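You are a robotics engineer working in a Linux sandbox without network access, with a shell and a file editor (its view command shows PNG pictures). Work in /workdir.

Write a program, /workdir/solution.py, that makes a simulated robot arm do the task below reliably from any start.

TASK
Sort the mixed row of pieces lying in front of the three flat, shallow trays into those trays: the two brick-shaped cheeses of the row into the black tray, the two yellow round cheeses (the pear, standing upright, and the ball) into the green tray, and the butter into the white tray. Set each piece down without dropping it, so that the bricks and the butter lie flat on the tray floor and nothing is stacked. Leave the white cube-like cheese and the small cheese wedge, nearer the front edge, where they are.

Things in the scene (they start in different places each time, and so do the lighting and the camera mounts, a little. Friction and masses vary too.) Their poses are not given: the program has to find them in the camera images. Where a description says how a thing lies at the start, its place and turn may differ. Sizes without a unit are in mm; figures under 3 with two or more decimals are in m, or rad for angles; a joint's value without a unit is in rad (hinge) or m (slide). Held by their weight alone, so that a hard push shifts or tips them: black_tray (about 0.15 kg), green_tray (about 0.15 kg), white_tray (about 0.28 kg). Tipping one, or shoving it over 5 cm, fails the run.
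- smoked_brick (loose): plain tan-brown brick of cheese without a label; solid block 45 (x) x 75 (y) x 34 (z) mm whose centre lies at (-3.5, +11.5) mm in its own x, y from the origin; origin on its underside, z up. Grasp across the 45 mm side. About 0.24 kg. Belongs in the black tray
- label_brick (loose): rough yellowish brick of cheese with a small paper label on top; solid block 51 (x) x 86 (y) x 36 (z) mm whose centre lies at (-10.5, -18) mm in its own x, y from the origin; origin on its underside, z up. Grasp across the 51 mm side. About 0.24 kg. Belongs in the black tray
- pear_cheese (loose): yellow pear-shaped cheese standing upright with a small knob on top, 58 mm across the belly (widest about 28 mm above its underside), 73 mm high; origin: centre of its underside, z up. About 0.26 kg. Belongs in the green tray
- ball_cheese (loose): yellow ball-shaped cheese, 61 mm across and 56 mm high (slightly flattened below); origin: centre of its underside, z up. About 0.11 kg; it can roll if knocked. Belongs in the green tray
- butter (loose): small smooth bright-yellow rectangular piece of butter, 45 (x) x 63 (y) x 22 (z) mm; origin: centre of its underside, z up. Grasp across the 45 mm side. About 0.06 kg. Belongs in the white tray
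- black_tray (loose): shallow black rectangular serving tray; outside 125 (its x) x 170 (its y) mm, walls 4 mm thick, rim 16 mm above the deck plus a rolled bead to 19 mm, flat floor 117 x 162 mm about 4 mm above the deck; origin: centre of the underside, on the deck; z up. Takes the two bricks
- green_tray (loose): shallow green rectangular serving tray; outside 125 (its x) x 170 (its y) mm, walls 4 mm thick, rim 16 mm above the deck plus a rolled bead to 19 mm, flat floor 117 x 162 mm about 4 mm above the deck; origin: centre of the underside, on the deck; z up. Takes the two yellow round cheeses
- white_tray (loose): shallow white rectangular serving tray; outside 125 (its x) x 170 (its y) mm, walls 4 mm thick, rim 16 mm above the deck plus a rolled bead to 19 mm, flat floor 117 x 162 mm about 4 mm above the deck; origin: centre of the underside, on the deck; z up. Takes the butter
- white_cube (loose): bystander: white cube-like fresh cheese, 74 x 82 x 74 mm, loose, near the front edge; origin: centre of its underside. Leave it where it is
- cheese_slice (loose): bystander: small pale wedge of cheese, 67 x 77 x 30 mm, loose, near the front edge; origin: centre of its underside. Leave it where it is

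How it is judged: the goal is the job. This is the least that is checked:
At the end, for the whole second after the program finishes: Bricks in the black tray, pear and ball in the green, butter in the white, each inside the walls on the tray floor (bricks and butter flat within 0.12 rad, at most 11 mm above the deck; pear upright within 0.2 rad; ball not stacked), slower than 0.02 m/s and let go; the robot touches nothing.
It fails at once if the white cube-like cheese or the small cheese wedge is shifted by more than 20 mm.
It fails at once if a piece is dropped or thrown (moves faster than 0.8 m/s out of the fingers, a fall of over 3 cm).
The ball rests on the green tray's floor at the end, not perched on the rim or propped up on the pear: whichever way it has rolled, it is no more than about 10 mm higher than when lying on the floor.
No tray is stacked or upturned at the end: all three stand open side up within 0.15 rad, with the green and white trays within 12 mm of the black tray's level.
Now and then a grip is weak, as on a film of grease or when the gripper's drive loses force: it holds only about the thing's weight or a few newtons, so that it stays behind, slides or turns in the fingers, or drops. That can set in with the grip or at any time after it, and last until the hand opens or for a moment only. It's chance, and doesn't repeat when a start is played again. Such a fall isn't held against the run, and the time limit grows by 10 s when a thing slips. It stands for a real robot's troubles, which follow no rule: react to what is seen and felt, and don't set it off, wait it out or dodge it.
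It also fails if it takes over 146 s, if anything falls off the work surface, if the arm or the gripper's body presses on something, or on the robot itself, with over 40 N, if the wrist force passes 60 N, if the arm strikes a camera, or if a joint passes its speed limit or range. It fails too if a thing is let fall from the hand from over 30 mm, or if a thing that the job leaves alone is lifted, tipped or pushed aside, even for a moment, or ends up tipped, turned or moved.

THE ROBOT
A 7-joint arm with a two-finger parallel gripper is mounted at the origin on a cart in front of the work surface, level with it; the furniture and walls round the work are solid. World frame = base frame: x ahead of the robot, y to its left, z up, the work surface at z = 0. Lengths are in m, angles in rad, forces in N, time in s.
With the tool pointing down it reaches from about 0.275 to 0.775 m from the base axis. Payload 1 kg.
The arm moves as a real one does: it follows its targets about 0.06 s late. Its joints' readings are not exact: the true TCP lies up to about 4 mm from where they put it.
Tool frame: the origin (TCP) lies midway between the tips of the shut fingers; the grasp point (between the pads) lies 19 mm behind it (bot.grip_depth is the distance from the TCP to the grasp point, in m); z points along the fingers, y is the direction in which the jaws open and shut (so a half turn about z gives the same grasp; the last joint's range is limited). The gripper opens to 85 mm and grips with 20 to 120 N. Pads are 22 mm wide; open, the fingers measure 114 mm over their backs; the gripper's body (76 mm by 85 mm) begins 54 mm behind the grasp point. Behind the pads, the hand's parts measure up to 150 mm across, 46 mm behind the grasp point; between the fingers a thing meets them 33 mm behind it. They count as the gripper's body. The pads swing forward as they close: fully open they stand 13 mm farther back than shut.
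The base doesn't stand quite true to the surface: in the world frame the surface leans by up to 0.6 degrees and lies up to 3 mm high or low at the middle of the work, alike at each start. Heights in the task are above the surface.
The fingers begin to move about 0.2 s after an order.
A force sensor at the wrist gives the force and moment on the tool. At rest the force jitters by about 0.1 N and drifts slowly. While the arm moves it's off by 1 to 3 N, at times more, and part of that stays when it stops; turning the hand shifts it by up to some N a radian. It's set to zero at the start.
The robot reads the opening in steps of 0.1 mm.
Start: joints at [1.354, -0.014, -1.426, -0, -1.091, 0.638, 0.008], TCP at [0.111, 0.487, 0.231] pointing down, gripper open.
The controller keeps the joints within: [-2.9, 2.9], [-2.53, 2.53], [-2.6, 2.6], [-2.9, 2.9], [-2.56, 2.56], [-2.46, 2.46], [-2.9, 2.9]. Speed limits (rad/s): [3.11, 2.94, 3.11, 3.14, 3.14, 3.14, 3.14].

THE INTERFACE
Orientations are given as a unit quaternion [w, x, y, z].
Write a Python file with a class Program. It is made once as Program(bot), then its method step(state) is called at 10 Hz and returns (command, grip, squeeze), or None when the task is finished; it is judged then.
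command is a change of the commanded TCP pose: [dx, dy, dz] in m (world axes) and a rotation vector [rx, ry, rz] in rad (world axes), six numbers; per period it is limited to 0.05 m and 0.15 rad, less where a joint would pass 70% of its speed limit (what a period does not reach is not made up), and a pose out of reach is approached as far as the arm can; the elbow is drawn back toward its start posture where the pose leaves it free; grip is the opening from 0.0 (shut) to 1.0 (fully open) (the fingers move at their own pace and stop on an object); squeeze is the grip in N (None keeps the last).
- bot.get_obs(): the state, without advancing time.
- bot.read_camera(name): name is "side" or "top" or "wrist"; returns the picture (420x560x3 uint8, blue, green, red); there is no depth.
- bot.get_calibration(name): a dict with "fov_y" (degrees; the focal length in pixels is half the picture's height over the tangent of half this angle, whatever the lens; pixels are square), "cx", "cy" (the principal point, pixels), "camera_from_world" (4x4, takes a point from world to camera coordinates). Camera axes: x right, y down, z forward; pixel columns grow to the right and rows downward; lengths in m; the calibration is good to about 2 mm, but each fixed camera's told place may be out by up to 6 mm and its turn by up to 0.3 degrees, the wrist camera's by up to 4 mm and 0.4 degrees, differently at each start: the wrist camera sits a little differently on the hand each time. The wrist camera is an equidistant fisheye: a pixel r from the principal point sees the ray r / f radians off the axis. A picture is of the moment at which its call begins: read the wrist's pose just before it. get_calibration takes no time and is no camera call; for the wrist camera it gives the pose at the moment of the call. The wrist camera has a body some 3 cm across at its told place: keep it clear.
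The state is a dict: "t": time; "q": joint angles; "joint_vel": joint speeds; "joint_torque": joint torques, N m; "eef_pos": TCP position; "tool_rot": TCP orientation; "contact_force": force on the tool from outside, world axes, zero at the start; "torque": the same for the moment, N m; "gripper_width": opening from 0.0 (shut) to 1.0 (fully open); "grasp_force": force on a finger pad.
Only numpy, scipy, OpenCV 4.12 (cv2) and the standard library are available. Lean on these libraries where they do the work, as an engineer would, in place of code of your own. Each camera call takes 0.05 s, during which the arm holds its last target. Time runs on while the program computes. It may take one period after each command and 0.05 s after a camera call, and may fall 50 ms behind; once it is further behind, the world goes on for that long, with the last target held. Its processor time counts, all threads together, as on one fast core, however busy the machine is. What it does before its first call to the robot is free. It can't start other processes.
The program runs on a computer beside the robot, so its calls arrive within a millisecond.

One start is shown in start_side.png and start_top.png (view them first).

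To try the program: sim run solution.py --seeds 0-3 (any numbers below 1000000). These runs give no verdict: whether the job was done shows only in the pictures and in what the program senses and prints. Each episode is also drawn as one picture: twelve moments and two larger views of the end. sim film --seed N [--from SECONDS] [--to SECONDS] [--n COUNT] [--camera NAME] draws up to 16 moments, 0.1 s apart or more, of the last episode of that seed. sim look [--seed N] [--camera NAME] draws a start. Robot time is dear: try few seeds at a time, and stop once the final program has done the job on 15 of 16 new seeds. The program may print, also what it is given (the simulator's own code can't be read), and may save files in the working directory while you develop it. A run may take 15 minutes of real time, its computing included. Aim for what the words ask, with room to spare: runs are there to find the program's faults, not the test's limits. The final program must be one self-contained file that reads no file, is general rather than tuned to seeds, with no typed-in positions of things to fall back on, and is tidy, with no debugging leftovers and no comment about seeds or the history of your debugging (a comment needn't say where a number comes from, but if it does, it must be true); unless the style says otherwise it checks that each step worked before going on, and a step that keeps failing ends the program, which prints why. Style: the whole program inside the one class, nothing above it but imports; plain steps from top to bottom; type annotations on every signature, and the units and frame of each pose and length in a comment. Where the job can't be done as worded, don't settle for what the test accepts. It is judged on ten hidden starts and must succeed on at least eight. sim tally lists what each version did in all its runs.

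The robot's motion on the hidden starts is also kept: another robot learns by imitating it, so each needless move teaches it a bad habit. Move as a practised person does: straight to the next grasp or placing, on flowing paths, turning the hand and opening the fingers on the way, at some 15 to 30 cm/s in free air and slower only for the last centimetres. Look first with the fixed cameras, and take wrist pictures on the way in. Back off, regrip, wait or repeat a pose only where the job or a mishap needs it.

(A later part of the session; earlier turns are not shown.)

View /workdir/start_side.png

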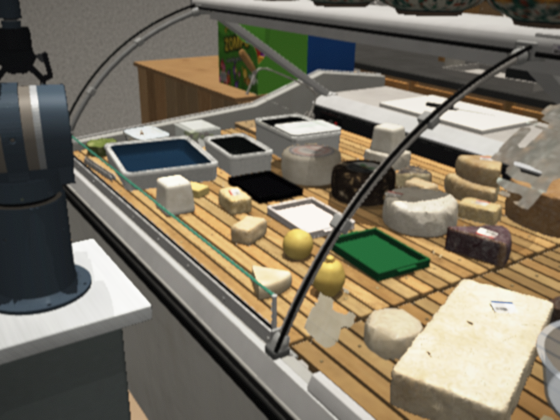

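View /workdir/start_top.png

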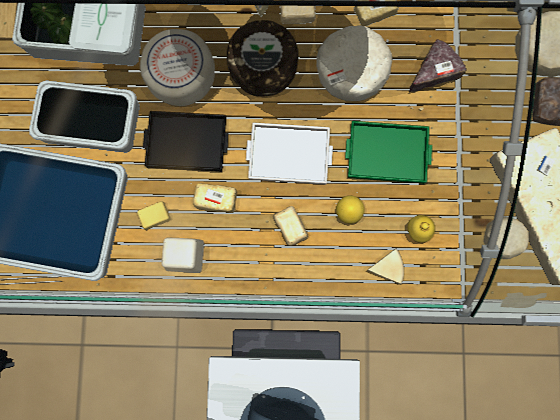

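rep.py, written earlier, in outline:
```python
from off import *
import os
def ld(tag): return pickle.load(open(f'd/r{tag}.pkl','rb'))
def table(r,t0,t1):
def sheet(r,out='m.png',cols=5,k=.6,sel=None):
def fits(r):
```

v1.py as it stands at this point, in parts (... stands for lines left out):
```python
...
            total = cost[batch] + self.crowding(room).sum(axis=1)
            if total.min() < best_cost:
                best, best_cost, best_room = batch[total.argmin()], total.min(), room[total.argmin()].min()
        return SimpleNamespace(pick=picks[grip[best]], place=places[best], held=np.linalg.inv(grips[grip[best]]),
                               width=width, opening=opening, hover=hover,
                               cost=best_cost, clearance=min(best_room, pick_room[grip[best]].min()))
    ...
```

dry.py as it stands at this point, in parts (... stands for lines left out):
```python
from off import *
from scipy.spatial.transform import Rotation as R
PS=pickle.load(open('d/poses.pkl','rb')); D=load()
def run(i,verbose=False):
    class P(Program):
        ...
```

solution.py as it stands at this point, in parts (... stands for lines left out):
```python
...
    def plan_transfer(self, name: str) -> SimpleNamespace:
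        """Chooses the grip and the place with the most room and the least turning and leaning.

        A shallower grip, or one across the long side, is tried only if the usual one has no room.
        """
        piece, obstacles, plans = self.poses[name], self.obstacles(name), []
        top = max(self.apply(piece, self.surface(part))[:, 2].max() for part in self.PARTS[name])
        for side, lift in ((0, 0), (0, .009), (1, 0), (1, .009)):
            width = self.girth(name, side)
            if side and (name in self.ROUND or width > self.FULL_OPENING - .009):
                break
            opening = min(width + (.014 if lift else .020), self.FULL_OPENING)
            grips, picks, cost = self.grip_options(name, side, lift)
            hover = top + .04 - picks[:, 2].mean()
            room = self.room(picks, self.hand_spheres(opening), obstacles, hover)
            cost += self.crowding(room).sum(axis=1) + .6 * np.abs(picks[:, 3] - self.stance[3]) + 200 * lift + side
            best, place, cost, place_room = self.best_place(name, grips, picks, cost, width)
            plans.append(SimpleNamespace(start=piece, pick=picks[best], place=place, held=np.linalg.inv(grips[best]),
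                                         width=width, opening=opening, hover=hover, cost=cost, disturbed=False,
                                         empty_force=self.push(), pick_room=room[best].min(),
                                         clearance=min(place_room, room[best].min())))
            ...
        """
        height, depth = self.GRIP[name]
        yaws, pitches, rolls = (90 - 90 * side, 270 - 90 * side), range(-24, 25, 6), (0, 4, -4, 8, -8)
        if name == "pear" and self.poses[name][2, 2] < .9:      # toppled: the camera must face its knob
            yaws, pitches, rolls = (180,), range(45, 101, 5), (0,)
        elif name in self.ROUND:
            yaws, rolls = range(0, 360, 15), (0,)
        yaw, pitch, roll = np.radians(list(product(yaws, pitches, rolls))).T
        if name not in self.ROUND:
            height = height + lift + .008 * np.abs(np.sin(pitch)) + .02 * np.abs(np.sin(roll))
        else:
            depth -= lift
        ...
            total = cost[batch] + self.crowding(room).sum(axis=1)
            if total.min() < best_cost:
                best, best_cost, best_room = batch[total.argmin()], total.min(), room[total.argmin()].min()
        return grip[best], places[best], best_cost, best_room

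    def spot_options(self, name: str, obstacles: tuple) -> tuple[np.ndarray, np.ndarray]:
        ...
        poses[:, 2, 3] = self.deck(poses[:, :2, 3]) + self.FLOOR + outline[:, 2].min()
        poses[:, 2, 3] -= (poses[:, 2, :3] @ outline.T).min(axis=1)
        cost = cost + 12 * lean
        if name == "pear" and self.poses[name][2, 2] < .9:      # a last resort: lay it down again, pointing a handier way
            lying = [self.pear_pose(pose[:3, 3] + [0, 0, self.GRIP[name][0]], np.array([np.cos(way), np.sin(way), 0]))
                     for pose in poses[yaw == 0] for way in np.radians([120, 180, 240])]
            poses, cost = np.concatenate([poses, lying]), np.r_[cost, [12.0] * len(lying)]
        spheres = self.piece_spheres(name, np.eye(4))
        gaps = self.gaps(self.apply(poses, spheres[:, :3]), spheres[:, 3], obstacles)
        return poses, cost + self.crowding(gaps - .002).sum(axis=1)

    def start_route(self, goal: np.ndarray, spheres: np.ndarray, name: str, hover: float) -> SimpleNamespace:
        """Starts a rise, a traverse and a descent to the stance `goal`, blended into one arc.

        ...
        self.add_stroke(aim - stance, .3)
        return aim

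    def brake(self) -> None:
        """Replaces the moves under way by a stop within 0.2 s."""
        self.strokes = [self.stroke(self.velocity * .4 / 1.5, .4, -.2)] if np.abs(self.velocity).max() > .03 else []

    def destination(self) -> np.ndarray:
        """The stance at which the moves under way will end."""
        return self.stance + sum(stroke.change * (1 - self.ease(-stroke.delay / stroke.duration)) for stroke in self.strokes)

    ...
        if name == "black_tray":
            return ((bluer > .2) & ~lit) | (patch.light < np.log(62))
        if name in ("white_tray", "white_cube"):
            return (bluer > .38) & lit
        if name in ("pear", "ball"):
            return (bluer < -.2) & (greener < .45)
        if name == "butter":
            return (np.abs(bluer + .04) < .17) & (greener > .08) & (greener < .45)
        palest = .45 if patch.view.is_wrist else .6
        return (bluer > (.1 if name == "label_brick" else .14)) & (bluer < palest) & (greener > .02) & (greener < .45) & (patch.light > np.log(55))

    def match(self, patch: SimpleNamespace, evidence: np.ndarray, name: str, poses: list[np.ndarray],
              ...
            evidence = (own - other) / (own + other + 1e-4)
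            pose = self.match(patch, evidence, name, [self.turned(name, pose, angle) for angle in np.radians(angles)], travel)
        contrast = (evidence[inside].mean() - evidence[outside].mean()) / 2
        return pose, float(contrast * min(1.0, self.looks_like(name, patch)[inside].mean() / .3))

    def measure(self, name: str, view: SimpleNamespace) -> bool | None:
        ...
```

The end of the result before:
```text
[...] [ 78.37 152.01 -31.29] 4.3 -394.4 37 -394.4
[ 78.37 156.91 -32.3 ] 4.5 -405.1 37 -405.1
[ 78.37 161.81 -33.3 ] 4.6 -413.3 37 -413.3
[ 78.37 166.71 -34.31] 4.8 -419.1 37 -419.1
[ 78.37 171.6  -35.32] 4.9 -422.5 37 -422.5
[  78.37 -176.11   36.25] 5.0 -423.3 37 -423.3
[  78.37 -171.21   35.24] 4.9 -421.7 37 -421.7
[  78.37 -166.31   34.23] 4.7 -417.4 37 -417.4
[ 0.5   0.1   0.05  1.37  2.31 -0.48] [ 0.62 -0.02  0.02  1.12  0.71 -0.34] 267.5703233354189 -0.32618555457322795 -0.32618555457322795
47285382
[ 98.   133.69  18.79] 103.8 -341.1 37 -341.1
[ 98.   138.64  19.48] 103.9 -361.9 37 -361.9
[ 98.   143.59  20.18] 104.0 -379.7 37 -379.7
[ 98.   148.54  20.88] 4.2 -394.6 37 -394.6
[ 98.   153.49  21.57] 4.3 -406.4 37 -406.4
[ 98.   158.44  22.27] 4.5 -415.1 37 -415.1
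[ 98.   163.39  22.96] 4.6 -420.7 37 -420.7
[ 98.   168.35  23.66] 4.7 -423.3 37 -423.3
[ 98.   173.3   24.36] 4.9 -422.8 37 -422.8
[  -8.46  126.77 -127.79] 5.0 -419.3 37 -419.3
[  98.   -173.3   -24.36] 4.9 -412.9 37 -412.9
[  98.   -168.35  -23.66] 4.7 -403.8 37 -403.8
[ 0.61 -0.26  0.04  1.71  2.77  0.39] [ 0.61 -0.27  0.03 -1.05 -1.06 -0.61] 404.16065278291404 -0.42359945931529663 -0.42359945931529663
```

```bash
cd /workdir; python3 - <<'E'
from rep import *
import glob
S={}
for f in glob.glob('d/r*.pkl'):
    r=pickle.load(open(f,'rb')); p=Program(None); p.rectify([v for v in r['V'] if v.is_wrist][0],(.4,.5,0,.1),0,.002); print(p.wood,end=' ')
    for n,p0,i,(p1,sc),ph in r['F']:
        v=r['V'][i]
        if not v.is_wrist or not sc>.5: continue
        x,y,z=p.middle(n,p1); pt=p.rectify(v,(x-.1,x+.1,y-.1,y+.1),z,.002); m=(cv2.erode(p.silhouette(pt,p.PARTS[n],p1),np.ones((5,5)))>0)&pt.visible
        if m.sum()>50: S.setdefault(n,[]).append([np.median(pt.greener[m]),np.median(pt.bluer[m]),np.exp(np.median(pt.light[m])),p.looks_like(n,pt)[m].mean()])
np.set_printoptions(precision=2)
for n,a in S.items(): print('\n',n,len(a)); print(np.percentile(a,[0,5,50,95,100],axis=0).T)
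E
```

```text
{True: array([-0.311, -0.592], dtype=float32)} {True: array([-0.229, -0.552], dtype=float32)} {True: array([-0.229, -0.55 ], dtype=float32)} {True: array([-0.244, -0.547], dtype=float32)} {True: array([-0.26 , -0.541], dtype=float32)} {True: array([-0.288, -0.58 ], dtype=float32)} {True: array([-0.215, -0.523], dtype=float32)} {True: array([-0.231, -0.516], dtype=float32)} {True: array([-0.225, -0.536], dtype=float32)} 
 ball 40
[[  0.03   0.04   0.09   0.11   0.11]
 [ -0.33  -0.33  -0.3   -0.25  -0.23]
 [111.33 135.81 202.92 298.42 388.58]
 [  0.76   0.98   1.     1.     1.  ]]

 smoked_brick 46
[[  0.07   0.07   0.11   0.15   0.32]
 [  0.16   0.2    0.23   0.25   0.26]
 [114.15 123.04 183.55 295.15 302.63]
 [  0.77   0.93   1.     1.     1.  ]]

 label_brick 44
[[  0.03   0.07   0.12   0.29   0.33]
 [  0.11   0.11   0.16   0.19   0.22]
 [139.42 150.85 202.86 301.51 388.58]
 [  0.52   0.61   0.76   0.92   0.98]]

 white_tray 18
[[  0.16   0.16   0.22   0.35   0.36]
 [  0.3    0.4    0.48   0.59   0.66]
 [146.57 146.57 245.63 304.96 360.5 ]
 [  0.49   0.6    0.91   1.     1.  ]]

 black_tray 23
[[  0.08   0.09   0.23   0.29   0.29]
 [  0.23   0.26   0.54   0.59   0.6 ]
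 [ 13.98  15.14  30.34 115.66 139.42]
 [  0.39   0.48   0.75   0.99   1.  ]]

 green_tray 22
[[  0.09   0.52   1.02   1.11   1.11]
 [ -0.23  -0.2   -0.12  -0.03  -0.02]
 [ 69.23  69.6  111.33 150.09 157.98]
 [  0.2    0.52   0.79   1.     1.  ]]

 pear 41
[[  0.05   0.05   0.09   0.11   0.11]
 [ -0.36  -0.36  -0.3   -0.25  -0.22]
 [103.29 126.15 174.6  207.99 224.19]
 [  0.62   0.66   1.     1.     1.  ]]

 butter 35
[[  0.06   0.08   0.12   0.24   0.3 ]
 [ -0.12  -0.09  -0.05  -0.01  -0.01]
 [100.74 128.39 170.29 360.5  360.5 ]
 [  0.16   0.47   1.     1.     1.  ]]
```

```bash
cd /workdir; sed -n '60,330p' solution.py; grep -n "def start_route" -A48 solution.py
```

```text
    RAIL_XZ = [(.262, 0), (.300, .087), (.365, .183), (.412, .232), (.456, .267),
               (.534, .318), (.625, .367), (.740, .407)]    # m, world: the curved side rail's line
    RAIL_Y, RAIL_RADIUS = -.388, .020                       # m, world
    DECK_AREA = (.29, .72, -.39, .36)                       # m, world: x and y bounds of the work

    WRIST = .3125                   # m, from the TCP back to the axis of the arm's sixth joint
    PERIOD = .1                     # s
    SPEED = .28                     # m/s, peak speed in free air
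    TURN_RATE = 1.3                 # rad/s, peak rate of turning the hand
    GOOD_FIT = .5                   # least score of an outline that is believed
    TRIES = 6                       # attempts at one piece before giving up

    def __init__(self, bot: Any) -> None:
        self.bot = bot
        self.state: dict = {}
        self.poses: dict[str, np.ndarray] = {}              # where each thing is believed to be
        self.seen_close: set[str] = set()                   # things measured by the wrist camera
        self.camera_shift = np.zeros(3)                     # m, wrist camera frame: true - told place
        self.stance = np.zeros(6)                           # the stance last commanded
        self.strokes: list[SimpleNamespace] = []            # overlapping moves under way
        self.opening = self.FULL_OPENING                    # m, the opening ordered
        self.velocity = np.zeros(6)                         # of the commanded stance, per s
        self.wood: dict[bool, np.ndarray] = {}              # the deck's colour in each camera
        self.directions = self.spread_directions(160)
        self.script = self.sort_row()

    def step(self, state: dict) -> tuple[np.ndarray, float, float] | None:
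        self.state = state
        try:
            change = next(self.script)
        except StopIteration:
            return None
        except RuntimeError as reason:
            print(f"Stopped at {state['t']:.1f} s: {reason}")
            return None
        return change, self.opening / self.FULL_OPENING, self.SQUEEZE

    # ------------------------------------------------------------------ the job

    def sort_row(self) -> Generator:
        self.survey()
        self.calibrate_wrist_camera()
        self.stance = self.to_stance(self.hand_pose())
        tries = dict.fromkeys(self.TRAY_OF, 0)
        while waiting := self.still_to_move():
            name, plan = yield from self.choose_next(waiting)
            tries[name] += 1
            if tries[name] > self.TRIES:
                raise RuntimeError(f"{name} is not in its tray after {self.TRIES} attempts")
            mishap = ((yield from self.reach(name, plan))
                      or (yield from self.grasp(name, plan))
                      or (yield from self.carry(name, plan))
                      or (yield from self.set_down(name, plan)))
            if mishap:
                print(f"{self.state['t']:.1f} s, {name}: {mishap}")
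                yield from self.recover(name, plan)
        yield from self.follow()
        print(f"All five pieces are in their trays after {self.state['t']:.1f} s")

    def still_to_move(self) -> list[str]:
        """The pieces that may be moved next; one that fell badly into its tray goes before its mate."""
        waiting = []
        for name in self.TRAY_OF:
            if not self.is_sorted(name):
                mate = self.MATE.get(name)
                blocked = mate and self.is_sorted(mate) and np.ptp(self.free_stretch(mate)) < self.girth(name) + .02
                waiting.append(mate if blocked else name)
        return waiting

    def choose_next(self, waiting: list[str]) -> Generator:
        """Takes the nearest piece, unless it is hemmed in and another is easier."""
        distance = {name: np.linalg.norm(self.middle(name)[:2] - self.stance[:2]) for name in waiting}
        plans = {}
        for name in sorted(waiting, key=distance.get):
            plans[name] = self.plan_transfer(name)
            is_easy = plans[name].pick_room > .002 and np.hypot(*plans[name].pick[4:]) < .25
            if plans[name].clearance > -.003 and (is_easy or distance[name] < .04):
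                return name, plans[name]
            yield self.advance()
        name, plan = min(plans.items(), key=lambda option: option[1].cost + 2 * distance[option[0]])
        if plan.clearance < -.008:
            raise RuntimeError(f"no room for the hand to move {', '.join(waiting)}")
        return name, plan

    def reach(self, name: str, plan: SimpleNamespace) -> Generator:
        """Flies to the piece, correcting the aim from a wrist picture on the way in."""
        descent = self.start_route(plan.pick, self.hand_spheres(plan.opening), name, plan.hover)
        yield from self.follow(lambda: self.stance[2] > self.deck(self.stance) + .05 or descent.delay < .05)
        self.opening = plan.opening
        yield from self.follow(lambda: descent.delay < .05)
        view = self.look("wrist")
        yield self.advance()
        if not self.measure(name, view):
            return "not seen as it was expected"
        self.shift_aim(plan.pick, plan.start, self.poses[name])
        plan.start, plan.empty_force = self.poses[name], self.push()
        yield from self.follow(lambda: self.push() > plan.empty_force + 8 or self.time_left() < .12)
        if self.push() > plan.empty_force + 8:
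            return "the fingers struck something on the way down"
        plan.empty_force = self.push()
        return None

    def grasp(self, name: str, plan: SimpleNamespace) -> Generator:
        """Closes the fingers and checks that they grip firmly at the piece's width."""
        self.opening = 0.0
        for _ in range(15):
            before = self.width()
            yield self.advance()
            if self.state["grasp_force"] > .5 and abs(self.width() - before) < .001:
                break
        if abs(self.width() - plan.width) > .007:
            return f"the fingers closed to {self.width() * 1000:.0f} mm"
        if self.state["grasp_force"] < .6 * self.SQUEEZE:
            return "the grip is weak"
        plan.width, plan.grip_force = self.width(), self.state["grasp_force"]
        return None

    def carry(self, name: str, plan: SimpleNamespace) -> Generator:
        """Carries the piece to just above its place, checking the tray and the hold on the way in."""
        tray, heed_weakness = self.TRAY_OF[name], True

        def slipping() -> bool:
            self.poses[name] = self.hand_pose() @ plan.held
            plan.disturbed |= abs(self.state["grasp_force"] - plan.grip_force) > .15 * plan.grip_force
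            return self.is_lost(plan) or (heed_weakness and self.state["grasp_force"] < .75 * plan.grip_force)

        for _ in range(4):
            spheres = np.vstack([self.hand_spheres(plan.width), self.piece_spheres(name, plan.held)])
            above = plan.place + [0, 0, .003, 0, 0, 0]
            descent = self.start_route(above, spheres, name, .035)
            yield from self.follow(lambda: slipping() or descent.delay < .05)
            if slipping():
                self.brake()
                if self.is_lost(plan) or (yield from self.lower_where_safe(name, plan)):
                    return "slipped out of the fingers" if self.is_lost(plan) else "put down as the grip went weak"
                heed_weakness = False
                continue
            view = self.look("wrist")
            yield self.advance()
            expected = self.poses[tray]
            self.poses[name] = view.hand @ plan.held
            if self.measure(tray, view):
                plan.place = self.shift_aim(plan.place, expected, self.poses[tray])
            if self.check_hold(name, plan, view):
                self.brake()
                continue
            if not plan.disturbed:
                heed_weakness = False
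                yield from self.follow(lambda: slipping() or self.push() > plan.empty_force + 6)
            self.strokes = [stroke for stroke in self.strokes if stroke is not descent]
            yield from self.follow(lambda: self.is_lost(plan))
            break
        return "slipped out of the fingers" if self.is_lost(plan) else None

    def check_hold(self, name: str, plan: SimpleNamespace, view: SimpleNamespace) -> bool:
        """Notes whether the piece has moved in the fingers; True if the pear has turned and got a new place."""
        pose, score = self.fit(name, self.poses[name], view)
        plan.disturbed |= not score > self.GOOD_FIT or np.linalg.norm(self.middle(name, pose) - self.middle(name)) > .006
        if name in self.BLOCKS and not plan.disturbed:      # the pads centre it only across the jaws
            along = (pose[:3, 3] - self.poses[name][:3, 3]) @ view.hand[:3, 0]
            offset = self.make_pose(along * self.to_pose(plan.place)[:3, 0])
            plan.held = self.make_pose([along, 0, 0]) @ plan.held
            plan.place = self.shift_aim(plan.place, offset, np.eye(4))
        if name != "pear":
            return False
        axis = self.pear_axis(pose, view)
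        if axis is None or axis @ pose[:3, 2] > np.cos(.12):
            return False
        plan.held = np.linalg.inv(view.hand) @ self.pear_pose(self.middle(name), axis)
        _, plan.place, _, _ = self.best_place(name, np.linalg.inv(plan.held)[None], self.stance[None], np.zeros(1), plan.width)
        return True

    def lower_where_safe(self, name: str, plan: SimpleNamespace) -> Generator:
        """Lowers a weakly held piece straight down if it can lie flat there; returns whether it did."""
        stop = self.destination()
        pose = self.to_pose(stop) @ plan.held
        drop = np.array([0, 0, min(self.settle(name, pose)[2, 3] - pose[2, 3], 0), 0, 0, 0])
        spheres = np.vstack([self.hand_spheres(plan.width + .008), self.piece_spheres(name, plan.held)])
        if pose[2, 2] < .99 or self.room((stop + drop)[None], spheres, self.obstacles(name))[0, :-1].min() < .002:
            return False
        self.add_stroke(drop, self.stroke_time(-drop[2]) + .2)
        yield from self.follow(lambda: self.is_lost(plan) or (self.velocity[2] < 0 and self.push() > plan.empty_force + 6))
        return True

    def set_down(self, name: str, plan: SimpleNamespace) -> Generator:
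        """Lowers the piece until the tray bears it, lets go, and checks it while rising."""
        while self.push() < plan.empty_force + 4 and self.stance[2] > plan.place[2] - .006:
            if self.is_lost(plan):
                return "slipped out of the fingers"
            self.add_stroke([0, 0, -.0025 if self.stance[2] > plan.place[2] + .005 else -.001, 0, 0, 0], self.PERIOD)
            yield self.advance()
        self.poses[name] = self.settle(name, self.hand_pose() @ plan.held)
        yield from self.let_go(plan.width + .008)
        self.add_stroke([*(-.06 * self.to_pose(self.stance)[:3, 2]), 0, 0, 0], .8)
        for _ in range(4):
            yield self.advance()
        view = self.look("wrist")
        yield self.advance()
        if not (self.measure(name, view) and self.is_sorted(name)):
            return "does not lie as it should in the tray"
        mate = self.MATE.get(name)
        if mate and self.is_sorted(mate) and self.measure(mate, view) is False:
            return f"{mate} has moved"
        return None

    def let_go(self, opening: float) -> Generator:
        """Opens the fingers to `opening` (m) and takes the arm's pressure off."""
        self.opening = min(opening, self.FULL_OPENING)
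        if not self.strokes:
            self.add_stroke([0, 0, max(0.0, self.state["eef_pos"][2] - self.stance[2]), 0, 0, 0], self.PERIOD)
        for _ in range(15):
            yield self.advance()
            if self.width() > self.opening - .002:
                return
        raise RuntimeError("the fingers do not open")

    def recover(self, name: str, plan: SimpleNamespace) -> Generator:
        """Frees the hand after a mishap and finds out where the piece, and anything it hit, now lies."""
        self.brake()
        if self.push() > plan.empty_force + 8 and self.opening > 0:
            self.strokes = [self.stroke([0, 0, .02, 0, 0, 0], .3)]
            yield from self.follow()
        elif self.opening == 0:
            at_start = np.linalg.norm(self.stance[:2] - plan.pick[:2]) < .03
            yield from self.let_go(plan.opening if at_start or self.is_lost(plan) else plan.width + .008)
            yield from self.follow()
            self.poses[name] = plan.start
            if at_start and self.measure(name, self.look("wrist")):
                self.poses[name] = self.settle(name, self.poses[name])
                return
        for height in (.10, .17):       # m, of the TCP above the deck
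            goal = np.r_[min(self.stance[0], .68 - height), max(self.stance[1], -.21), height, self.stance[3], 0, 0]
            self.start_route(goal, self.hand_spheres(self.opening), "", 0.0)
            yield from self.follow(lambda: self.stance[2] > .07)
            self.opening = self.FULL_OPENING
            yield from self.follow()
            last = None
            for _ in range(8):          # until it has stopped rolling
                view = self.look("wrist")
                moved = [other for other in self.TRAY_OF if other != name and self.measure(other, view) is False]
                found = self.relocate(name, view) or self.relocate(name, self.look("top"))
                if not found:
                    break
                if name not in self.ROUND or (last is not None and np.linalg.norm(self.middle(name) - last) < .002):
                    for tray in self.TRAYS:
                        self.measure(tray, view)
                    for other in moved:
                        self.relocate(other, view)
                    self.poses[name] = self.settle(name, self.poses[name])
                    return
                last = self.middle(name)
                for _ in range(2):
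                    yield self.advance()
        raise RuntimeError(f"{name} is not to be found at rest")

    def is_lost(self, plan: SimpleNamespace) -> bool:
        return self.width() < plan.width - .008 or (self.state["grasp_force"] == 0 and self.width() < plan.width - .003)

    def is_sorted(self, name: str) -> bool:
        """Whether the piece stands level on its tray's floor, inside the walls."""
        in_tray = np.linalg.inv(self.poses[self.TRAY_OF[name]]) @ self.poses[name]
        reach = np.abs(self.apply(in_tray, self.surface(self.PARTS[name][0]))[:, :2]).max(axis=0)
        slack = .004 if name in self.ROUND else .002
        return bool(in_tray[2, 2] > .995 and in_tray[2, 3] < self.FLOOR + .004
                    and np.all(reach < np.add(self.FLOOR_HALF, slack)))

    def free_stretch(self, name: str) -> tuple[float, float]:
        """The longer stretch of floor (from, to; m along the tray's y) that a piece leaves in its tray."""
        in_tray = np.linalg.inv(self.poses[self.TRAY_OF[name]]) @ self.poses[name]
        taken, end = self.apply(in_tray, self.surface(self.PARTS[name][0]))[:, 1], self.FLOOR_HALF[1]
        return max((-end, taken.min()), (taken.max(), end), key=np.ptp)
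432:    def start_route(self, goal: np.ndarray, spheres: np.ndarray, name: str, hover: float) -> SimpleNamespace:
433-        """Starts a rise, a traverse and a descent to the stance `goal`, blended into one arc.
434-
435-        The arc is at least `hover` (m) above the goal, and higher or bowed away from the side rail
436-        where `spheres` need the room. Returns the descent's stroke.
437-        """
438-        start = self.destination()
439-        obstacles, best = self.obstacles(name), None
440-        across = (goal - start) * [1, 1, 0, 1, 1, 1]
441-        distance = np.linalg.norm(across[:2])
442-        if distance < .008 and np.linalg.norm(across[3:]) < .15:       # already above the goal
443-            hover = min(hover, max(start[2] - goal[2], 0.0))
444-        for extra, bow in product((0, .02, .04, .07), (0, .05, .10)):
445-            if bow and min(start[1], goal[1]) > -.2:
446-                continue
447-            top = goal[2] + hover + extra
448-            rise = max(top - start[2], 0.0)
449-            rise_time = self.stroke_time(rise)
450-            across[2] = min(top - start[2], 0.0)
451-            across_time = max(self.stroke_time(distance + 1.5 * bow), 1.5 * np.linalg.norm(across[3:]) / self.TURN_RATE)
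452-            wait = .5 * rise_time if self.stance[2] < self.deck(self.stance) + .035 else 0.0
453-            strokes = [self.stroke([0, 0, rise, 0, 0, 0], rise_time),
454-                       self.stroke(across, across_time, wait),
455-                       self.stroke([0, bow, 0, 0, 0, 0], across_time / 2, wait),
456-                       self.stroke([0, -bow, 0, 0, 0, 0], across_time / 2, wait + across_time / 2),
457-                       self.stroke([0, 0, goal[2] - top, 0, 0, 0], self.stroke_time(top - goal[2]) + .3,
458-                                   wait + across_time - .4)]
459-            times = np.linspace(0, wait + across_time, 24)
460-            path = self.stance + sum(np.outer(self.ease((times - s.delay) / s.duration) - self.ease(-s.delay / s.duration),
461-                                              s.change) for s in self.strokes + strokes)
462-            room = self.room(path, spheres, obstacles)
463-            from_ends = np.minimum(np.linalg.norm(path[:, :2] - start[:2], axis=1),
464-                                   np.linalg.norm(path[:, :2] - goal[:2], axis=1))
465-            wanted = np.minimum(np.minimum(room[0], room[-1]) + .3 * from_ends[:, None], .014)
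466-            shortfall = max((wanted - room).max(), .002)
467-            cost = 20 * shortfall + extra + .5 * bow
468-            if best is None or cost < best[0]:
469-                best = (cost, strokes)
470-            if shortfall <= .002:
471-                break
472-        self.strokes += best[1]
473-        return best[1][-1]
474-
475-    @staticmethod
476-    def crowding(room: np.ndarray) -> np.ndarray:
477-        """The cost of having only `room` (m) to spare."""
478-        return 150 * np.maximum(.012 - room, 0) + 600 * np.maximum(.004 - room, 0)
479-
480-    def strain(self, stances: np.ndarray) -> np.ndarray:
```

```bash
cd /workdir; cp solution.py v2.py; python3 - <<'E'
s=open('solution.py').read()
def rep(a,b):
    global s
    assert s.count(a)==1,a
    s=s.replace(a,b)
def sect(a,b,new):
    global s
    i=s.index(a); j=s.index(b,i); s=s[:i]+new+s[j:]
rep('''        self.camera_shift = np.zeros(3) ''','''        self.strayed: set[str] = set()                      # pieces that have had to be searched for
        self.failed_grasps = dict.fromkeys(self.TRAY_OF, 0)
        self.camera_shift = np.zeros(3) ''')
sect("    def reach(","    def is_sorted(",'''    def reach(self, name: str, plan: SimpleNamespace) -> Generator:
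        """Flies to the piece, correcting the aim from a wrist picture on the way in.

        Where room is tight or the piece has strayed, the fingers feel their way over the last stretch.
        """
        way_in = self.way_in(plan.pick)
        short = .025 if name in self.strayed or plan.pick_room < 0 else 0.0      # m
        descent = self.start_route(plan.pick + short * way_in, self.hand_spheres(plan.opening), name,
                                   plan.hover - short, way_in)
        yield from self.follow(lambda: self.stance[2] > self.deck(self.stance) + .05 or descent.delay < .05)
        self.opening = plan.opening
        yield from self.follow(lambda: descent.delay < .05)
        view = self.look("wrist")
        yield self.advance()
        expected, plan.empty_force = self.poses[name], self.push()
        if not self.measure(name, view):
            return "not seen as it was expected"
        plan.pick = self.shift_aim(plan.pick, expected, self.poses[name])
        struck = yield from self.follow(lambda: self.push() > plan.empty_force + 8 or self.time_left() < .12)
        struck = struck and self.push() > plan.empty_force + 8
        if short and not struck:
            swing = self.pad_setback(plan.opening) - self.pad_setback(plan.width)    # m, of the pads as they close
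            yield from self.follow()
            touched = yield from self.creep(plan.pick[2] - swing, plan, way_in)
            shallower = self.state["eef_pos"][2] + swing + .002 - plan.pick[2] if touched else 0.0
            struck = shallower > .012
            self.add_stroke((plan.pick[2] + shallower - self.stance[2]) * way_in, 2 * self.PERIOD)
            plan.held = self.make_pose([0, 0, shallower]) @ plan.held
            plan.place = plan.place + [0, 0, shallower, 0, 0, 0]
            yield from self.follow()
        if struck:
            self.failed_grasps[name] += 1
            self.strokes = [self.stroke(.02 * way_in, .3)]
            yield from self.follow()
            return "the fingers met something on the way down"
        return None

    def grasp(self, name: str, plan: SimpleNamespace) -> Generator:
        """Closes the fingers and checks that they grip firmly at the piece's width."""
        self.opening = plan.width - .014        # no farther, so that they cannot snap shut over a fallen piece
        for _ in range(12):
            before = self.width()
            yield self.advance()
            if self.state["grasp_force"] > .5 and abs(self.width() - before) < .001:
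                break
        if abs(self.width() - plan.width) > .007:
            self.failed_grasps[name] += 1
            return f"the fingers closed to {self.width() * 1000:.0f} mm"
        if self.state["grasp_force"] < .6 * self.SQUEEZE:
            return "the grip is weak"
        plan.width, plan.grip_force = self.width(), self.state["grasp_force"]
        return None

    def carry(self, name: str, plan: SimpleNamespace) -> Generator:
        """Carries the piece to just above its place, checking the tray and the hold on the way in."""
        tray, must_go_on = self.TRAY_OF[name], False
        for _ in range(5):
            spheres = np.vstack([self.hand_spheres(plan.width), self.piece_spheres(name, plan.held)])
            descent = self.start_route(plan.place + .003 * self.UP, spheres, name, .035, self.UP)
            yield from self.follow(lambda: (self.is_weak(name, plan) and not must_go_on)
                                   or self.is_lost(plan) or descent.delay < .05)
            if self.is_lost(plan) or (self.is_weak(name, plan) and not must_go_on):
                self.brake()
                yield from self.follow(lambda: self.is_lost(plan))
                if self.is_lost(plan):
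                    return "slipped out of the fingers"
                if self.is_weak(name, plan) and (yield from self.lower_where_safe(name, plan)):
                    return "put down as the grip went weak"
                must_go_on = self.is_weak(name, plan)
                continue
            view = self.look("wrist")
            yield self.advance()
            expected, self.poses[name] = self.poses[tray], view.hand @ plan.held
            if self.measure(tray, view):
                plan.place = self.shift_aim(plan.place, expected, self.poses[tray])
            if self.check_hold(name, plan, view):
                self.brake()
                continue
            yield from self.follow(lambda: self.is_weak(name, plan) or plan.disturbed or self.push() > plan.empty_force + 6)
            self.strokes = [stroke for stroke in self.strokes if stroke is not descent]
            yield from self.follow(lambda: self.is_lost(plan))
            break
        return "slipped out of the fingers" if self.is_lost(plan) else None

    def check_hold(self, name: str, plan: SimpleNamespace, view: SimpleNamespace) -> bool:
        """Notes how the piece sits in the fingers; True if the pear has turned and been given a new place."""
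        pose, score = self.fit(name, self.poses[name], view)
        plan.disturbed |= not score > self.GOOD_FIT or np.linalg.norm(self.middle(name, pose) - self.middle(name)) > .006
        if name in self.BLOCKS and not plan.disturbed:      # the pads centre it only across the jaws
            along = (pose[:3, 3] - self.poses[name][:3, 3]) @ view.hand[:3, 0]
            offset = self.make_pose(along * self.to_pose(plan.place)[:3, 0])
            plan.held = self.make_pose([along, 0, 0]) @ plan.held
            plan.place = self.shift_aim(plan.place, offset, np.eye(4))
        axis = self.pear_axis(pose, view) if name == "pear" else None
        if axis is None or axis @ pose[:3, 2] > np.cos(.12):
            return False
        self.poses[name] = self.pear_pose(self.middle(name), axis)
        plan.held, plan.disturbed = np.linalg.inv(view.hand) @ self.poses[name], True
        _, place, _, room = self.best_place(name, np.linalg.inv(plan.held)[None], self.stance[None], np.zeros(1), plan.width)
        if room > self.LEAST_ROOM:
            plan.place = place
        return room > self.LEAST_ROOM

    def lower_where_safe(self, name: str, plan: SimpleNamespace) -> Generator:
        """Lowers a weakly held piece straight down if it can lie flat there; returns whether it did."""
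        pose = self.to_pose(self.stance) @ plan.held
        rest = self.settle(name, pose)
        goal = self.stance + (rest[2, 3] - pose[2, 3]) * self.UP
        spheres = np.vstack([self.hand_spheres(plan.width + .008), self.piece_spheres(name, plan.held)])
        has_room = self.room(goal[None], spheres, self.obstacles(name))[0, :-1].min() > .002
        if not (has_room and pose[2, 2] > .99) and np.linalg.norm(self.stance[:2] - plan.pick[:2]) > .008:
            return False
        yield from self.creep(goal[2], plan, self.UP)
        return True

    def set_down(self, name: str, plan: SimpleNamespace) -> Generator:
        """Lowers the piece until the tray bears it, lets go, and checks it while rising."""
        yield from self.creep(plan.place[2] - .006, plan, self.UP, slow_below=plan.place[2] + .005)
        if self.is_lost(plan):
            return "slipped out of the fingers"
        self.poses[name] = self.settle(name, self.hand_pose() @ plan.held)
        yield from self.let_go(plan.width + .008, plan)
        self.add_stroke(.06 * self.way_in(self.stance), .8)
        for _ in range(4):
            yield self.advance()
        view = self.look("wrist")
        yield self.advance()
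        if not (self.measure(name, view) and self.is_sorted(name)):
            return "does not yet lie as it should in its tray"
        mate = self.MATE.get(name)
        if mate and self.is_sorted(mate) and self.measure(mate, view) is False:
            return f"{mate} has moved"
        return None

    def creep(self, height: float, plan: SimpleNamespace, way_in: np.ndarray, slow_below: float = -1.0) -> Generator:
        """Inches the TCP down to `height` (m, world); returns True as soon as something bears up against it."""
        for _ in range(80):
            if self.push() > plan.empty_force + 4:
                return True
            if self.stance[2] < height + 1e-4 or self.is_lost(plan):
                break
            is_falling = plan.grip_force and self.state["grasp_force"] < .5
            if not is_falling:
                step = .001 if self.stance[2] < slow_below else .0025       # m per period
                self.add_stroke(-min(step, self.stance[2] - height) * way_in, self.PERIOD)
            yield self.advance()
        return False

    def let_go(self, opening: float, plan: SimpleNamespace) -> Generator:
        """Opens the fingers to `opening` (m) and takes the arm's pressure off."""
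        self.opening, plan.grip_force = min(opening, self.FULL_OPENING), 0.0
        if not self.strokes:
            self.add_stroke(max(0.0, self.state["eef_pos"][2] - self.stance[2]) * self.UP, self.PERIOD)
        for _ in range(15):
            yield self.advance()
            if self.width() > self.opening - .002 or (self.width() > plan.width + .003 and self.state["grasp_force"] > .5):
                return
        print("The fingers do not open as far as ordered")

    def recover(self, name: str, plan: SimpleNamespace) -> Generator:
        """Frees the hand after a mishap and finds out where the piece, and anything it hit, now lies."""
        self.brake()
        if self.opening < plan.width - .004:        # still gripping: the piece may well be right below
            near_pick = np.linalg.norm(self.stance[:2] - plan.pick[:2]) < .008
            yield from self.let_go(plan.opening if near_pick else plan.width + .008, plan)
            yield from self.follow()
            below = self.poses[name] = self.settle(name, self.poses[name])
            if (below[2, 2] > .995 and self.measure(name, self.look("wrist"))
                    and np.linalg.norm(self.poses[name][:3, 3] - below[:3, 3]) < .005):
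                return
        self.strayed.add(name)
        # Vantage points (m, world): above where the piece was last, then higher, then above the other trays.
        vantages = [np.r_[self.middle(name)[:2], height] for height in (.10, .17)]
        vantages += [np.r_[self.poses[tray][:2, 3] - (.12, 0), .17] for tray in self.TRAYS]
        last = None
        for _ in range(14):
            yield from self.move_to_look(vantages[0])
            view = self.look("wrist")
            moved = [other for other in self.TRAY_OF if other != name and self.measure(other, view) is False]
            seen_close = self.relocate(name, view)
            if not (seen_close or self.relocate(name, self.look("top"))):
                vantages.pop(0)
                if not vantages:
                    break
                continue
            at = self.middle(name)
            is_below = np.linalg.norm(at[:2] - vantages[0][:2]) < .04
            is_still = name in self.BLOCKS or (last is not None and np.linalg.norm(at - last) < .002)
            if seen_close and is_below and is_still:
                for tray in self.TRAYS:
                    self.measure(tray, view)
                self.strayed.update(other for other in moved if self.relocate(other, view))
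                self.poses[name] = self.settle(name, self.poses[name])
                return
            if not is_below:
                vantages[0] = np.r_[at[:2], .10]
            last = at
            for _ in range(2):
                yield self.advance()
        raise RuntimeError(f"{name} is not to be found at rest")

    def move_to_look(self, vantage: np.ndarray) -> Generator:
        """Brings the open, upright hand near `vantage` (m, world), keeping clear of the shelf and the rail."""
        yaw = np.clip(self.stance[3], -2.0, 2.0)
        xy = np.clip(vantage[:2] - .02 * np.array([np.cos(yaw), np.sin(yaw)]), (.36, -.21), (.64, .33))
        goal = np.r_[xy, vantage[2], yaw, 0, 0]
        if np.abs(goal - self.stance).max() > .005:
            self.start_route(goal, self.hand_spheres(self.opening), "", 0.0, self.UP)
            yield from self.follow(lambda: self.stance[2] > .08)
            self.opening = self.FULL_OPENING
            yield from self.follow()

    def is_weak(self, name: str, plan: SimpleNamespace) -> bool:
        """Whether the grip has lost force; also keeps track of the piece and notes any change in the grip."""
        force = self.state["grasp_force"]
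        if force > .5:
            self.poses[name] = self.hand_pose() @ plan.held
        plan.disturbed |= abs(force - plan.grip_force) > max(.15 * plan.grip_force, 6)
        return force < .7 * plan.grip_force

    def is_lost(self, plan: SimpleNamespace) -> bool:
        """Whether the fingers, having gripped the piece, have since closed past its width."""
        return plan.grip_force > 0 and self.width() < plan.width - .006

''')
rep("        if plan.clearance < -.008:","        if plan.clearance < self.LEAST_ROOM:")
rep("    GOOD_FIT = ","    LEAST_ROOM = -.008              # m, the overlap with the padded obstacle models that may still be tried\n    UP = np.array([0, 0, 1.0, 0, 0, 0])     # a change of stance straight up\n    GOOD_FIT = ")
# planning
rep('''        for side, lift in ((0, 0), (0, .009), (1, 0), (1, .009)):
            width = self.girth(name, side)
            if side and (name in self.ROUND or width > self.FULL_OPENING - .009):
                break
''','''        sides = (0, 1) if name in self.BLOCKS and self.girth(name, 1) < self.FULL_OPENING - .009 else (0,)
        styles = list(product(sides, (0, .009)))
        for side, lift in styles[self.failed_grasps[name] % len(styles):]:
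            width = self.girth(name, side)
''')
rep("is tried only if the usual one has no room.","is tried only if the usual one has no room or failed.")
rep("SimpleNamespace(start=piece, pick=","SimpleNamespace(pick=")
rep("cost=cost, disturbed=False,","cost=cost, disturbed=False, grip_force=0.0,")
rep('''            yaws, pitches, rolls = (180,), range(45, 101, 5), (0,)
''','''            yaws, pitches, rolls = (0,), range(30, 101, 5), (0,)
''')
rep('''        yaw, pitch, roll = np.radians(list(product(yaws, pitches, rolls))).T
''','''        options = list(product(yaws, pitches, rolls))
        if yaws == (0,):        # from the other side it can at least be picked up and turned round
            options.append((180, -np.degrees(np.arccos(self.poses[name][2, 2])), 0))
        yaw, pitch, roll = np.radians(options).T
''')
rep("# toppled: the camera must face its knob","# toppled: the camera should face its knob")
rep("        return grip[best], places[best], best_cost, best_room","        reachable = self.strain(np.array([picks[grip[best]], places[best]])).max() < 100\n        return grip[best], places[best], best_cost, best_room if reachable else -1.0")
sect('        if name == "pear" and self.poses[name][2, 2] < .9:      # a last resort','        spheres = self.piece_spheres(name, np.eye(4))','''        if name == "pear" and self.poses[name][2, 2] < .9:
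            # If it cannot be stood up in one go: lay it on the deck before a tray, pointing a handier way.
            fronts = [self.on_deck(self.poses[other][:2, 3] - (ahead, 0), 0)[:3, 3] for other in self.TRAYS for ahead in (.13, .16)]
            lying = [self.pear_pose(front + [0, 0, self.GRIP[name][0]], np.array([0, way, 0]))
                     for front in fronts for way in (-1, 1) if way * front[1] < .08]
            poses, cost = np.concatenate([poses, lying]), np.r_[cost, [14.0] * len(lying)]
''')
sect("    def start_route(","        obstacles, best = self.obstacles",'''    def start_route(self, goal: np.ndarray, spheres: np.ndarray, name: str, hover: float,
                    way_in: np.ndarray) -> SimpleNamespace:
        """Starts a rise, a traverse and a descent along `way_in` to the stance `goal`, blended into one arc.

        The arc is at least `hover` (m) above the goal, and higher or bowed away from the side rail
        where `spheres` need the room. Returns the descent's stroke.
        """
        start = self.destination()
''')
sect("        across = (goal - start) *","            times = np.linspace",'''        if np.linalg.norm((goal - start)[:2]) < .008 and np.linalg.norm((goal - start)[3:]) < .15:      # already above it
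            hover = min(hover, max(start[2] - goal[2], 0.0))
        for extra, bow in product((0, .02, .04, .07), (0, .05, .10)):
            if bow and min(start[1], goal[1]) > -.2:
                continue
            drop = hover + extra
            across = goal + drop * way_in - start
            rise = max(across[2], 0.0)
            across[2] -= rise
            rise_time = self.stroke_time(rise)
            across_time = max(self.stroke_time(np.linalg.norm(across[:3]) + 1.5 * bow),
                              1.5 * np.linalg.norm(across[3:]) / self.TURN_RATE)
            is_low = self.stance[2] < self.deck(self.stance) + .06
            wait = .5 * rise_time if is_low and not self.strokes else 0.0
            strokes = [self.stroke(rise * self.UP, rise_time),
                       self.stroke(across, across_time, wait),
                       self.stroke([0, bow, 0, 0, 0, 0], across_time / 2, wait),
                       self.stroke([0, -bow, 0, 0, 0, 0], across_time / 2, wait + across_time / 2),
                       self.stroke(-drop * way_in, self.stroke_time(drop) + .25, max(wait + across_time - .4, 0.0))]
''')
rep('''    @staticmethod
    def crowding(''','''    def way_in(self, stance: np.ndarray) -> np.ndarray:
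        """The change of stance per metre of rise along which the jaws slide clear of what is between them."""
        jaws = self.to_pose(stance)[:3, 1]
        way = np.eye(3)[2] - jaws[2] * jaws
        return np.r_[way / way[2], 0, 0, 0]

    @staticmethod
    def crowding(''')
sect("    def brake(","    def destination(",'''    def brake(self) -> None:
        """Replaces the moves under way by a stop within 0.2 s, and at once in height."""
        velocity = self.velocity * (1 - self.UP)
        self.strokes = [self.stroke(velocity * .4 / 1.5, .4, -.2)] if np.abs(velocity).max() > .04 else []

''')
# colours
rep("(greener > .08) & (greener < .45)","(greener > (.055 if patch.view.is_wrist else .08)) & (greener < .45)")
rep("(bluer < -.2) &","(bluer < -.17) &")
rep("palest = .45 if","palest = .36 if")
rep("(bluer > .38) & lit","(bluer > .36) & lit")
rep('(.1 if name == "label_brick"','(.09 if name == "label_brick"')
rep("[inside].mean() / .3))","[inside].mean() / .2))")
open('solution.py','w').write(s)
w=open('wrap.txt').read()
w=w.replace("        if r is None: s.dump()\n","        if r is None: s.dump()\n        elif np.linalg.norm(st['contact_force'])>35 or (s.ph.startswith('recover') and len(s.L)%10==0): s.dump(False)\n")
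w=w.replace("def dump(s):\n        fin={c:s.bot.read_camera(c) for c in ('top','side','wrist')}","def dump(s,end=True):\n        fin={c:s.bot.read_camera(c) if end else s.V[0].picture for c in ('top','side','wrist')}")
w=w.replace("; print('tag',tag)","").replace("v.poses=dict(s.poses);","v.poses=dict(s.poses); len(s.V) or print('tag','%08d'%(abs(hash(tuple(np.round(v.eye,5))))%10**8));")
open('wrap.txt','w').write(w)
E
OMP_NUM_THREADS=1 python3 dry.py | cut -c1-170 | head -12
cat > t7.py <<'E'
from rep import *
import collections
PS=pickle.load(open('d/poses.pkl','rb')); g=np.random.default_rng(0); C=collections.Counter(); L=[]
for i in range(200):
    p=Program(None); p.poses={k:v.copy() for k,v in PS[i%64].items()}; p.state={'contact_force':np.zeros(3)}
    for n in ('ball','smoked_brick','label_brick','butter'):
        if g.random()<.55:
            sp,c=p.spot_options(n,p.obstacles(n)); p.poses[n]=sp[(c+g.random(len(c))*.1).argmin()]
    while 1:
        f=g.random(); xy=p.poses['pear'][:2,3]*(1-f)+f*p.poses['green_tray'][:2,3]+g.normal(0,.03,2); c=np.r_[xy,.034]
        if p.gaps(c[None,None],np.array([.029]),p.obstacles('pear')).min()>0: break
    az=g.uniform(-3.14,3.14); t=np.radians(g.uniform(70,100))
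    p.poses['pear']=p.settle('pear',p.pear_pose(c,np.array([np.cos(az)*np.sin(t),np.sin(az)*np.sin(t),np.cos(t)])))
    p.stance=np.r_[xy,.1,1,0,0]; out=[]
    for k in range(3):
        pl=p.plan_transfer('pear'); end=p.to_pose(pl.place)@pl.held
        if pl.clearance<p.LEAST_ROOM: out.append('X'); break
        if end[2,2]>.9: out.append('up'); L.append([np.degrees(np.hypot(*pl.pick[4:])),np.degrees(np.hypot(*pl.place[4:])),pl.clearance*1e3]); break
        out.append('turn'); p.poses['pear']=end; p.stance=pl.place
    C[' '.join(out)]+=1
    if out[-1]!='up': print(i,out,c,int(np.degrees(az)),int(np.degrees(t)),'%.3f %.3f'%(pl.pick_room,pl.clearance),p.is_sorted('ball'))
print(C); print(np.percentile(L,[0,10,50,90,100],axis=0).T)
E
OMP_NUM_THREADS=1 python3 t7.py
```

```text
3.9 s, label_brick: the fingers closed to 37 mm
5.5 s, label_brick: the fingers closed to 37 mm
7.2 s, label_brick: the fingers closed to 37 mm
8.8 s, label_brick: the fingers closed to 37 mm
10.5 s, label_brick: the fingers closed to 37 mm
12.1 s, label_brick: the fingers closed to 37 mm
Stopped at 12.2 s: label_brick is not in its tray after 6 attempts
0 T 12.2 cpu 0.048 room 15.0 la reach rail 15.0 v 0.28 w 0.15 la 64>-4 t0>0 c6 | la 64>-4 t0>0 c11 | la 64>-4 t0>0 c6 | la 64>-4 t0>0 c11 | la 64>-4 t0>0 c6 | la 64>-4 t0
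3.9 s, butter: the fingers closed to 31 mm
5.5 s, butter: the fingers closed to 31 mm
9.3 s, butter: the fingers closed to 49 mm
10.9 s, butter: the fingers closed to 49 mm
40 ['turn', 'turn', 'turn'] [ 0.508 -0.173  0.034] -114 89 0.005 0.005 True
55 ['X'] [ 0.462 -0.349  0.034] -163 74 -0.011 -0.011 False
62 ['X'] [ 0.477 -0.364  0.034] -132 76 -0.024 -0.024 True
142 ['X'] [0.455 0.311 0.034] -179 95 -0.008 -0.008 False
174 ['X'] [ 0.597 -0.275  0.034] -46 96 -0.024 -0.024 False
185 ['X'] [0.649 0.272 0.034] -75 85 -0.017 -0.017 False
Counter({'up': 154, 'turn up': 40, 'X': 5, 'turn turn turn': 1})
[[ 0.312 16.153 34.859 50.    60.   ]
 [30.    35.    55.    65.    75.   ]
 [-6.262  2.479  8.346 14.643 16.832]]
Traceback (most recent call last):
  File "/workdir/dry.py", line 34, in <module>
    for i in (map(int,sys.argv[1:]) if sys.argv[1:] else range(len(PS))): run(i,len(sys.argv)>1)
                                                                          ~~~^^^^^^^^^^^^^^^^^^^
  File "/workdir/dry.py", line 17, in run
    t0=time.process_time(); r=p.step(st); cpu.append(time.process_time()-t0)
                              ~~~~~~^^^^
  File "/workdir/solution.py", line 93, in step
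    change = next(self.script)
  File "/workdir/solution.py", line 118, in sort_row
    print(f"{self.state['t']:.1f} s, {name}: {mishap}")
    ~~~~~^^^^^^^^^^^^^^^^^^^^^^^^^^^^^^^^^^^^^^^^^^^^^^
  File "/workdir/dry.py", line 33, in <lambda>
    solution.print=lambda s:None if s.startswith('All') else builtins.print(s)
                                                             ~~~~~~~~~~~~~~^^^
BrokenPipeError: [Errno 32] Broken pipe
```

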